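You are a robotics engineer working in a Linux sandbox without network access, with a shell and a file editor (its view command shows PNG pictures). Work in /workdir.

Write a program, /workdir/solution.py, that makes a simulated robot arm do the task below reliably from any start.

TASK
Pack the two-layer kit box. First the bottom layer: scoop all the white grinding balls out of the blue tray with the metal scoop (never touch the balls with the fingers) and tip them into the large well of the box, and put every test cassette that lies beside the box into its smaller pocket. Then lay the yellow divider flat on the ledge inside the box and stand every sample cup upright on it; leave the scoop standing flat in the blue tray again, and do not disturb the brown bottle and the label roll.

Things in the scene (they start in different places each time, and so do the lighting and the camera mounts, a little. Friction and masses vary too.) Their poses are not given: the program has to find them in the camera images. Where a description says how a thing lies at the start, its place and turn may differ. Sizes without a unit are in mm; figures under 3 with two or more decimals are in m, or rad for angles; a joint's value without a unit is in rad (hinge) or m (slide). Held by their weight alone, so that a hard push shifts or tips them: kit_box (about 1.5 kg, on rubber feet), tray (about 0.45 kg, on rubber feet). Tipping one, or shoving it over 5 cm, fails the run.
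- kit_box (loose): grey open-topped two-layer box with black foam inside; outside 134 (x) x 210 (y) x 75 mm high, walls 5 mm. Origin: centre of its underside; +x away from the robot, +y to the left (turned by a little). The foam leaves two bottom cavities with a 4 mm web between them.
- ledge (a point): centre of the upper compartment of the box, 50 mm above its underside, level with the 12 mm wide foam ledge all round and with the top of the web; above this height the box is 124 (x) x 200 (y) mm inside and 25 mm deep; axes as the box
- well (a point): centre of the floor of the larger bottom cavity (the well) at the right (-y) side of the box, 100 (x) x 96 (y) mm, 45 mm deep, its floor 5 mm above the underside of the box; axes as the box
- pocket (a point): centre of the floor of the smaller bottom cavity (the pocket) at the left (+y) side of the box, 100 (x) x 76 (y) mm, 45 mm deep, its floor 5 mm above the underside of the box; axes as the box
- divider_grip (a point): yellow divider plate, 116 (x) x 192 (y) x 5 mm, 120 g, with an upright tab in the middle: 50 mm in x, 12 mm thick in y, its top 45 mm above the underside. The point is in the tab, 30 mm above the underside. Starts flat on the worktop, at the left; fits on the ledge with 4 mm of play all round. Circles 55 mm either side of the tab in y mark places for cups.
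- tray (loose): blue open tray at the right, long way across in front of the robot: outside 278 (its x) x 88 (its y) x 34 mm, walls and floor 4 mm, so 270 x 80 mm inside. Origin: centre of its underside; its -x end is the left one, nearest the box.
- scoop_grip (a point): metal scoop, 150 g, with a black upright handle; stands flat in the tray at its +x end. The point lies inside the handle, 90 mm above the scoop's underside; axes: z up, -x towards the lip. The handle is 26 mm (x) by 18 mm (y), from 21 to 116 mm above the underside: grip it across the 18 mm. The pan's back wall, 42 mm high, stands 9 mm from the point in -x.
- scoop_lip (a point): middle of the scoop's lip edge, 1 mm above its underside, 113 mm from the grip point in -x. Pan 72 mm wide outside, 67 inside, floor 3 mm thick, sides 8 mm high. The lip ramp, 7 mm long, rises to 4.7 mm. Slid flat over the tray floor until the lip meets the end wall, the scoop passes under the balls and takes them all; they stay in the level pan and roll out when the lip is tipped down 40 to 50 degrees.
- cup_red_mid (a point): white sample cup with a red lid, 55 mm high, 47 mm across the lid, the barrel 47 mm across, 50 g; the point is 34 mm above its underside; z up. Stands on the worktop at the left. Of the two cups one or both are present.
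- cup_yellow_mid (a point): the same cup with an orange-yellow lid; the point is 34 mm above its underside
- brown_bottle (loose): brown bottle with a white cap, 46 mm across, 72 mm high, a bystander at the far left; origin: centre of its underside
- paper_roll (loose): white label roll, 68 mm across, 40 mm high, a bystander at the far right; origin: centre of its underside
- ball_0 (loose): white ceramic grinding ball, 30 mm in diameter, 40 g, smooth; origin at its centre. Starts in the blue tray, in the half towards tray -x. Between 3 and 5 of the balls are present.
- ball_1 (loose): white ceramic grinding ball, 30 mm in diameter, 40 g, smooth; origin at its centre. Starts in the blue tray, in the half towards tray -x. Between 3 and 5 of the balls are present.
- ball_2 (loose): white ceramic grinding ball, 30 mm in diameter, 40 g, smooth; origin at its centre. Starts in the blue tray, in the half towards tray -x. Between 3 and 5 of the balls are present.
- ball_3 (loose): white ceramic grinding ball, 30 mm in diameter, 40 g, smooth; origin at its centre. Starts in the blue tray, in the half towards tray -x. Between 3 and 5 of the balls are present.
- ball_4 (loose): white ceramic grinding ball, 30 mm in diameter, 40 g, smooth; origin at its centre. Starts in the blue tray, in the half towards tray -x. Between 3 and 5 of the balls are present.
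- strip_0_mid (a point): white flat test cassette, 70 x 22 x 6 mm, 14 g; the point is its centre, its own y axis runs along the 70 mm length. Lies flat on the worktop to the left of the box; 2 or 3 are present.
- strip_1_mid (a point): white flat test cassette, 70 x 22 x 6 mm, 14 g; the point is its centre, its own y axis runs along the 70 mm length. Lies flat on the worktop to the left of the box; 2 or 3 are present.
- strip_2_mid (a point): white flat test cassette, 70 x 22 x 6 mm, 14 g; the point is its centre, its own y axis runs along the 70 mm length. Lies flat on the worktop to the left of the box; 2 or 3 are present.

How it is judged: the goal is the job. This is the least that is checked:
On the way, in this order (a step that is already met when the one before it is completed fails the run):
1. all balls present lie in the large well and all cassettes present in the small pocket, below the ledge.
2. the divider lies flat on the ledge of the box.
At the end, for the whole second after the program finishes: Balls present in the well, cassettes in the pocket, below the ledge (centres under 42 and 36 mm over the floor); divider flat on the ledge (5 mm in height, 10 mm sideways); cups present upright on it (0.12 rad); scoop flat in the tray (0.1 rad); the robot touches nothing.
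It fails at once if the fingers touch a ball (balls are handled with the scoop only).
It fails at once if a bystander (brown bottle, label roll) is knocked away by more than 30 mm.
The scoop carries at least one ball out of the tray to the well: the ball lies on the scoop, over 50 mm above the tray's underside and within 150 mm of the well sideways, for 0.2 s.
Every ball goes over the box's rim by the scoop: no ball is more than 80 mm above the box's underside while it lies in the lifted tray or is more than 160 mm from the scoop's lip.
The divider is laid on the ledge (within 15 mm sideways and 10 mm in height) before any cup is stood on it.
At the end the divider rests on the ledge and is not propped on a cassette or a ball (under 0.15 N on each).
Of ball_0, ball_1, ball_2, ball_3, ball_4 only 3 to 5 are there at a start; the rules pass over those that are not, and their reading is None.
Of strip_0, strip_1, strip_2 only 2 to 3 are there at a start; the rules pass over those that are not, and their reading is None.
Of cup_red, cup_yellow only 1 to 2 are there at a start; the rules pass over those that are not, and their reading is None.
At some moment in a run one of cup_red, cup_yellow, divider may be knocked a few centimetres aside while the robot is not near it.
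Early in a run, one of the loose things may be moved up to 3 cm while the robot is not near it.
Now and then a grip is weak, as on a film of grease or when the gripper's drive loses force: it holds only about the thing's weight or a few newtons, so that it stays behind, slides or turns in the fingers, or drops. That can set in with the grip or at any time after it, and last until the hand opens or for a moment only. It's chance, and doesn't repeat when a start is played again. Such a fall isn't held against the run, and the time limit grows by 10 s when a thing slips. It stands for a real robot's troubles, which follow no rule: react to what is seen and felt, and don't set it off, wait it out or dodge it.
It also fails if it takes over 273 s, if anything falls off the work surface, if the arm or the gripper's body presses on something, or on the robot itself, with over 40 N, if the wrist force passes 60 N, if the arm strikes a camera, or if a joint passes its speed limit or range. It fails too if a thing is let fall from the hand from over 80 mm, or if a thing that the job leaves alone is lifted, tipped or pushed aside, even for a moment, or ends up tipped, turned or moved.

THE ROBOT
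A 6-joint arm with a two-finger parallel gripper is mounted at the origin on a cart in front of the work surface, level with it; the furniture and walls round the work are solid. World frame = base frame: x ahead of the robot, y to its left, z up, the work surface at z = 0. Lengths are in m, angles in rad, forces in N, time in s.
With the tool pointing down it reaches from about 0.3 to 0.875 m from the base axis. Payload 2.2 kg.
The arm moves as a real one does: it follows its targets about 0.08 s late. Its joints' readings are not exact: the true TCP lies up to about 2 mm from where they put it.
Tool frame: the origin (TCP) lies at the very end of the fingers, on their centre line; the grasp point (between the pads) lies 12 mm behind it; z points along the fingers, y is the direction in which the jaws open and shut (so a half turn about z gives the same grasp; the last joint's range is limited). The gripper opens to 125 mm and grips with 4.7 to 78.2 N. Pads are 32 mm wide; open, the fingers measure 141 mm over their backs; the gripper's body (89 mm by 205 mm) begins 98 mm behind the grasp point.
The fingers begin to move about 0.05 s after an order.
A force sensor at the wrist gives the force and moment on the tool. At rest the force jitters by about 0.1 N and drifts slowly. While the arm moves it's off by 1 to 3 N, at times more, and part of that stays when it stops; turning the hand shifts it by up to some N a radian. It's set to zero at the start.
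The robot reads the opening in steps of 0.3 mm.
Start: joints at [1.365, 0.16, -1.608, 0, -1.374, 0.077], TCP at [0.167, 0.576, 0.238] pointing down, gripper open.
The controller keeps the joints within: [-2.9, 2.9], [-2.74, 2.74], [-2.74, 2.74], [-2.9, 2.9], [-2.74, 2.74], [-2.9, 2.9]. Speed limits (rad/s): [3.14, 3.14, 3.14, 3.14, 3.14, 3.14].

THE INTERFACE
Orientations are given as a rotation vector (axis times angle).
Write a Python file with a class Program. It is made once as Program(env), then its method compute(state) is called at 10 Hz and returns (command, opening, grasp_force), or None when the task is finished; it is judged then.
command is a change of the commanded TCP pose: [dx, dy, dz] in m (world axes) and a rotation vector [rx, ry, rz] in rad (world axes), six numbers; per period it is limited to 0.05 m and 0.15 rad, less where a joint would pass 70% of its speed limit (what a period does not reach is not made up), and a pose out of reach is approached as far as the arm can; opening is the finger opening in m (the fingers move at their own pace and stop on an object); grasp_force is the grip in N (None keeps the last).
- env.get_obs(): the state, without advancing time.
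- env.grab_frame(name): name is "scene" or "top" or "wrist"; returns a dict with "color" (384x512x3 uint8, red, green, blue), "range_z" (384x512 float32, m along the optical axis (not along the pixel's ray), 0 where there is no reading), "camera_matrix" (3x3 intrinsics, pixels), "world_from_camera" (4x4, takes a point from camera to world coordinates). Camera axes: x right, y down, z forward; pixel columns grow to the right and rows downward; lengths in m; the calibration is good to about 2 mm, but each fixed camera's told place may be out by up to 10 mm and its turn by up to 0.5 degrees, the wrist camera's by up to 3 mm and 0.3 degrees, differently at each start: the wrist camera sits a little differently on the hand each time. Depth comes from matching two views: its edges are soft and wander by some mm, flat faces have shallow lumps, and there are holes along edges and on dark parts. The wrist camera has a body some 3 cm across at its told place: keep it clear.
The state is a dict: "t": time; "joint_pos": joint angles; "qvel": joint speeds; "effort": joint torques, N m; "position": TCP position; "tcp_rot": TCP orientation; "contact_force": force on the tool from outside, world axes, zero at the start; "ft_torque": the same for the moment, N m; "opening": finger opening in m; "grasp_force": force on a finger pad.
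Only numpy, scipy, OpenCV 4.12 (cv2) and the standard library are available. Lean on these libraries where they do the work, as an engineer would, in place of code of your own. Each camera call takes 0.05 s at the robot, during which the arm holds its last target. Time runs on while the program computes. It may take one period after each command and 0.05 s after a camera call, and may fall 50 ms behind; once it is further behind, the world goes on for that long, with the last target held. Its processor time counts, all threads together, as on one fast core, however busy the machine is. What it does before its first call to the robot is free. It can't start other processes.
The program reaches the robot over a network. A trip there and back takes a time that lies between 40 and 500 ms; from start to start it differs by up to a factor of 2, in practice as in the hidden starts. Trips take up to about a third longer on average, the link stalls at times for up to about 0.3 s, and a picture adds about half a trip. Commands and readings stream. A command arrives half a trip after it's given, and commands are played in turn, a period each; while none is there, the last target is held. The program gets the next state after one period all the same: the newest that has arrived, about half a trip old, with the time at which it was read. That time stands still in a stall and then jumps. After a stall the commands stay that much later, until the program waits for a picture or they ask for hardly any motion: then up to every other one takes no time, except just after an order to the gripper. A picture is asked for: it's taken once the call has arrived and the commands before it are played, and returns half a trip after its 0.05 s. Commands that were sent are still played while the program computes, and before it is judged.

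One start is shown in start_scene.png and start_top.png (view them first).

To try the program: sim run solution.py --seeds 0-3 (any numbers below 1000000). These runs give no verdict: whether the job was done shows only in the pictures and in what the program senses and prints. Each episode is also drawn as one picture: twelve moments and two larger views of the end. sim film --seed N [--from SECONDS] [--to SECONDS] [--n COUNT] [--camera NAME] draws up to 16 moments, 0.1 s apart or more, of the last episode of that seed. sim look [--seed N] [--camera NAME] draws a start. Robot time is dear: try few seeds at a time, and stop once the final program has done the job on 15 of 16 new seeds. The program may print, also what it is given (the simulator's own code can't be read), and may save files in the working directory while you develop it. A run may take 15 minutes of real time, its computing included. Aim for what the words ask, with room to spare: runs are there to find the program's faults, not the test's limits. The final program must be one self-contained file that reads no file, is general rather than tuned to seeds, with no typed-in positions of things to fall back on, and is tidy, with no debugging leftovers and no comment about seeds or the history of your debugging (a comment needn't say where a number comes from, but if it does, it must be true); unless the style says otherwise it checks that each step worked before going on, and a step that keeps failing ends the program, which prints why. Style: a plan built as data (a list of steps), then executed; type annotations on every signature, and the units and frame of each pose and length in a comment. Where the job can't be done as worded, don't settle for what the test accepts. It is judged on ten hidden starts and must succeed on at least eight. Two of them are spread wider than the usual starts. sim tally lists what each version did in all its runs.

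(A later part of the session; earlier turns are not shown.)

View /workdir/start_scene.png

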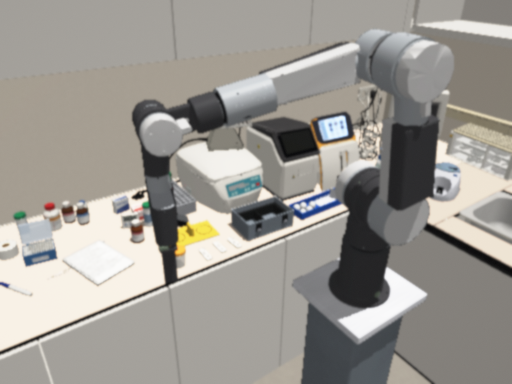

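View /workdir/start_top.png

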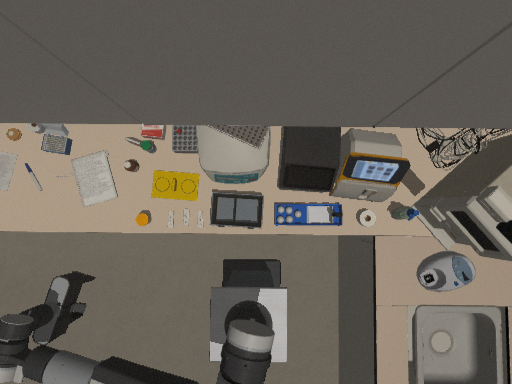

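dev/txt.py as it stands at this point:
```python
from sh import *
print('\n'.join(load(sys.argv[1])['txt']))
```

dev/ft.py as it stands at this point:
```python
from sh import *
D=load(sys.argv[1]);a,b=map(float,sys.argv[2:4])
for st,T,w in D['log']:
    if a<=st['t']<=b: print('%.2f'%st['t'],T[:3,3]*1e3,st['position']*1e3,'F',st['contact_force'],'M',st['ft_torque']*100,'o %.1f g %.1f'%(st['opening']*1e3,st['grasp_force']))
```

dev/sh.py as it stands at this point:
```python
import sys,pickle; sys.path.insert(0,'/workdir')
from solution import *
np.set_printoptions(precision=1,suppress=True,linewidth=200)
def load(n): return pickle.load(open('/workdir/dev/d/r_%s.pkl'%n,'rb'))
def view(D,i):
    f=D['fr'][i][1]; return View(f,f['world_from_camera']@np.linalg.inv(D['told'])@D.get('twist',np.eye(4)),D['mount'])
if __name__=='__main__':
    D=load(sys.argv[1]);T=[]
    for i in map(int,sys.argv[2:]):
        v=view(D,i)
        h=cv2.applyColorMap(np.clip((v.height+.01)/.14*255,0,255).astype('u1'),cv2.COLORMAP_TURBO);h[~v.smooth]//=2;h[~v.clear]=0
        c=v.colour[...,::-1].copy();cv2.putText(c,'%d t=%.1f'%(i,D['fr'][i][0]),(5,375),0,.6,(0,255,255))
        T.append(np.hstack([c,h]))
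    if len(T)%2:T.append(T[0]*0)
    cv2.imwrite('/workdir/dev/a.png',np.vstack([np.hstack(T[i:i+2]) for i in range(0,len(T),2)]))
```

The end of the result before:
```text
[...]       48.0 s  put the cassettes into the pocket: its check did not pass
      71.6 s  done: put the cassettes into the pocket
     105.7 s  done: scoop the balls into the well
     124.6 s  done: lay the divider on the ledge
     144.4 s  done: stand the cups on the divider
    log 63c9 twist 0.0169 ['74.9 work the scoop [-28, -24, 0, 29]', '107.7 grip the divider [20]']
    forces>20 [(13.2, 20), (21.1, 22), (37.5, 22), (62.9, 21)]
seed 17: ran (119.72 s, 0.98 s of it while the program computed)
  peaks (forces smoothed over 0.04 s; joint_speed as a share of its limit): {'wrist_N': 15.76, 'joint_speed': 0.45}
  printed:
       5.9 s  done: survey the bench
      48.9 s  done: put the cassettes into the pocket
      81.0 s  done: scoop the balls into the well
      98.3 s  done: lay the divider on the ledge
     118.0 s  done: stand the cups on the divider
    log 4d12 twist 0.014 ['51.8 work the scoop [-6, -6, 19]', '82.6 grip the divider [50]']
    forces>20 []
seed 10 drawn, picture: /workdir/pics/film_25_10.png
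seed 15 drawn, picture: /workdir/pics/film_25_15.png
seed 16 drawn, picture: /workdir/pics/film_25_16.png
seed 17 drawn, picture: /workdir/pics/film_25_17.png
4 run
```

```bash
cd /workdir; python3 dev/txt.py 5add | sed -n '/done: scoop/,/done: lay/p'; python3 dev/txt.py 63c9 | sed -n '1,/done: put/p'; python3 dev/ft.py 6926 113.5 120 | awk 'NR%3==0';python3 dev/txt.py 6926 | sed -n '/done: scoop/,/done: lay/p'; python3 dev/sh.py 63c9 0 1 4 8 9 10
```

View /workdir/dev/a.png

```text
done: scoop the balls into the well
93.0 pic 19
93.0 find_divider (656.0 277.1 0.1 y-1.6 t0.1) 
93.0 find_divider (656.0 277.1 0.1 y-1.6 t0.1) 
93.0 grip the divider [-25, -24, -16, 24]
93.0 lift the divider [-2, -2, 0, 0, -1, 2]
lay the divider on the ledge: there is no room to lift the divider
95.0 pic 20
95.0 find_divider None 
lay the divider on the ledge: its check did not pass
96.8 pic 21
96.8 find_divider (655.8 277.3 0.1 y-1.6 t0.0) 
96.8 find_divider (655.8 277.3 0.1 y-1.6 t0.0) 
96.8 grip the divider [-25, -24, -16, 21]
96.8 lift the divider [-2, -2, 0, 0, 0, 2]
lay the divider on the ledge: there is no room to lift the divider
98.7 pic 22
98.7 find_divider None 
lay the divider on the ledge: its check did not pass
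100.5 pic 23
100.5 find_divider (656.0 277.1 0.1 y-1.5 t0.0) 
100.5 find_divider (656.0 277.1 0.1 y-1.5 t0.0) 
100.5 grip the divider [-25, -24, -16, 20]
100.5 lift the divider [-2, -2, 0, 0, -1, 2]
100.5 move the hand [7, 11]
100.5 move the hand [-10, -10, -10, -10, 29]
110.2 pic 24
110.2 reseated (484.1 37.1 106.0 y-5.0 t0.1) from (484.0 37.3 105.1 y-5.0 t0.6)
116.8 feel True left [ 0.   0.  -5.6]
120.4 pic 25
120.4 find_divider (484.9 37.4 50.6 y-4.7 t0.1) 
done: lay the divider on the ledge
1.8 pic 0
2.8 pic 1
4.5 pic 2
6.1 pic 3
6.1 find_box (457.2 17.6 0.0 y-1.7 t0.0) 
6.1 find_tray (475.5 -291.7 0.0 y-87.1 t0.0) 
6.1 find_divider (604.6 325.2 -0.0 y6.5 t0.1) 
6.1 find_cassettes ['(438.9 181.6 0.0 y146.4 t0.0)', '(490.6 384.6 0.0 y79.6 t0.0)', '(454.3 246.6 0.0 y154.1 t0.0)'] 
6.1 find_cassettes ['(452.1 247.8 0.0 y156.0 t0.0)', '(491.8 386.6 0.0 y80.5 t0.0)', '(439.7 210.4 0.0 y149.3 t0.0)'] 
6.1 find_cassettes ['(454.5 243.7 0.0 y154.8 t0.0)', '(490.7 381.2 0.0 y81.6 t0.0)', '(437.5 209.4 0.0 y143.8 t0.0)'] 
6.1 find_cups ['(441.4 454.9 0.1 y0.0 t0.0)'] 
6.1 find_cups ['(445.2 453.3 0.0 y0.0 t0.0)'] 
6.1 find_cups [] 
done: survey the bench
9.6 pic 4
9.6 find_cassettes ['(491.1 384.2 0.0 y80.6 t0.0)', '(453.7 245.6 0.0 y156.0 t0.0)', '(438.7 210.2 0.0 y147.7 t0.0)'] 
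9.6 grip a cassette [3, 5, 1, 8, 10, 5, 7, 9, 4, -1, -1, -1, 3, -3, 4, -1, -1, -1]
14.2 feel True left [ 0.   0.  -6.9]
16.9 pic 5
16.9 find_box (457.5 18.4 0.0 y-1.5 t0.0) 
22.7 feel True left [ 0.  0. -7.]
26.0 pic 6
26.0 find_cassettes ['(491.3 385.0 0.0 y81.8 t0.0)', '(453.0 246.0 0.0 y157.1 t0.0)'] 
26.0 grip a cassette [37]
30.4 feel True left [-0.   0.  -6.9]
33.3 pic 7
33.3 find_box (457.4 18.2 0.0 y-1.5 t0.0) 
39.0 feel True left [ 0.  0. -8.]
42.5 pic 8
42.5 find_cassettes ['(490.8 384.4 0.0 y80.1 t0.0)'] 
put the cassettes into the pocket: the cassette is not in sight
44.4 pic 9
45.6 pic 10
48.0 pic 11
48.0 find_box (457.3 17.6 0.0 y-1.7 t0.0) 
48.0 find_cassettes [] 
48.0 find_cassettes ['(490.9 385.2 0.0 y79.5 t0.0)'] 
48.0 find_cassettes ['(492.2 388.0 0.0 y81.0 t0.0)'] 
48.0 find_cups [] 
48.0 find_cups ['(442.7 453.7 0.0 y0.0 t0.0)'] 
48.0 find_cups ['(442.6 453.5 0.3 y0.0 t0.0)'] 
put the cassettes into the pocket: its check did not pass
50.4 pic 12
50.4 find_cassettes ['(491.4 386.4 0.0 y80.6 t0.0)'] 
50.4 grip a cassette [22]
55.2 feel True left [ 0.  -0.  -6.3]
58.8 pic 13
58.8 find_box (457.4 18.2 0.0 y-1.5 t0.0) 
64.5 feel True left [ 0.   0.  -8.2]
68.2 pic 14
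69.2 pic 15
71.6 pic 16
71.6 find_box (457.2 17.7 0.0 y-1.6 t0.0) 
71.6 find_cassettes [] 
71.6 find_cassettes [] 
71.6 find_cassettes [] 
71.6 find_cups [] 
71.6 find_cups ['(441.4 456.1 0.1 y0.0 t0.0)'] 
71.6 find_cups ['(443.6 453.5 0.3 y0.0 t0.0)'] 
done: put the cassettes into the pocket
113.72 [488.1  78.3 135. ] [488.5 146.4 138.4] F [ 2.2  0.5 -1.5] M [-7.3  3.9  1.2] o 11.7 g 60.0
114.03 [488.1  19.2 129.7] [488.8  80.5 138.5] F [ 3.   3.7 -1.3] M [-8.7  6.1  1.4] o 11.7 g 60.0
114.34 [488.1  10.9 119. ] [490.4  28.  136.4] F [ 1.9  4.8 -1.8] M [25.9  3.6  2. ] o 11.7 g 60.0
114.64 [487.8  10.9 117.9] [487.5  10.9 119.1] F [ 2.5  1.4 -1.9] M [-12.   11.5   1.8] o 11.7 g 60.0
115.22 [488.   10.9 113.3] [488.5  11.1 118.5] F [ 2.   1.8 -1.3] M [-7.5  4.6  1.6] o 11.7 g 60.0
115.53 [488.   10.9 102.6] [489.6  11.  115.6] F [ 3.2  1.9 -0.6] M [-7.1  0.6  1. ] o 11.7 g 60.0
115.82 [488.   10.9 102.6] [488.7  10.8 104.2] F [ 2.1  1.6 -1.3] M [-8.1  8.4  2. ] o 11.7 g 60.0
116.12 [488.   10.9 102.6] [489.1  11.  103.3] F [ 2.5  2.2 -0.9] M [-6.1  3.9  0.6] o 11.7 g 60.0
116.42 [488.   10.9 102.6] [488.6  11.1 102.9] F [ 2.4  1.5 -1.2] M [-6.5  3.6  2.6] o 11.7 g 60.0
116.72 [488.   10.9 100.2] [488.7  11.1 103. ] F [ 2.8  1.8 -0.9] M [-6.2  1.4  2.2] o 11.7 g 60.0
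117.03 [488.   10.9  97.9] [488.6  11.1 100.9] F [ 2.6  1.8 -1.2] M [-6.1  3.5  1.7] o 11.7 g 60.0
117.33 [488.   10.9  95.5] [488.6  11.1  98.2] F [ 2.3  2.  -0.5] M [-6.6  4.5  1.2] o 11.7 g 60.0
117.62 [488.   10.9  93.1] [488.6  11.1  96. ] F [ 2.7  1.7 -0.6] M [-6.4  3.1  0.7] o 11.7 g 60.0
117.92 [488.   10.9  90.8] [488.6  11.1  93.6] F [ 2.3  1.5 -1. ] M [-6.9  3.9  1.9] o 11.7 g 60.0
118.22 [488.   10.9  88.4] [488.6  11.1  91.2] F [ 2.6  1.9 -1.1] M [-6.7  3.2  1.9] o 11.7 g 60.0
118.53 [488.   10.9  86.1] [488.6  11.1  88.8] F [ 2.1  1.6 -1.1] M [-7.   3.8  1.6] o 11.7 g 60.0
118.83 [488.   10.9  83.7] [488.6  11.1  86.4] F [ 2.5  1.8 -0.7] M [-6.9  5.1  3.4] o 11.7 g 60.0
119.12 [488.   10.9  81.3] [488.6  11.1  84.1] F [ 2.3  1.8 -0.9] M [-7.   3.5  1.3] o 11.7 g 60.0
119.42 [488.   10.9  79. ] [488.6  11.1  81.7] F [ 2.1  1.9 -1.2] M [-6.9  2.7  1.1] o 11.7 g 60.0
119.72 [488.   10.9  76.6] [488.6  11.1  79.4] F [ 2.5  1.9 -1.2] M [-7.2  3.1  1.2] o 11.7 g 60.0
done: scoop the balls into the well
97.5 pic 19
97.5 find_divider (580.0 298.3 0.1 y-1.4 t0.1) 
97.5 find_divider (580.0 298.3 0.1 y-1.4 t0.1) 
97.5 grip the divider [11]
97.5 lift the divider [3, 15]
97.5 move the hand [-7, 11]
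102.0 feel False left [0. 0. 0.]
lay the divider on the ledge: the grip has gone weak
105.8 pic 20
105.8 find_divider None 
lay the divider on the ledge: its check did not pass
107.7 pic 21
107.7 find_divider (579.9 298.5 0.1 y-1.3 t0.1) 
107.7 find_divider (579.9 298.5 0.1 y-1.3 t0.1) 
107.7 grip the divider [11]
107.7 lift the divider [3, 15]
107.7 move the hand [-7, 11]
114.6 pic 22
114.6 reseated (488.2 11.3 99.9 y-3.8 t0.4) from (488.1 11.2 106.5 y-3.8 t0.3)
121.7 feel True left [ 0.   0.  -4.4]
124.4 pic 23
124.4 find_divider (487.5 11.2 50.1 y-3.6 t0.0) 
done: lay the divider on the ledge
```

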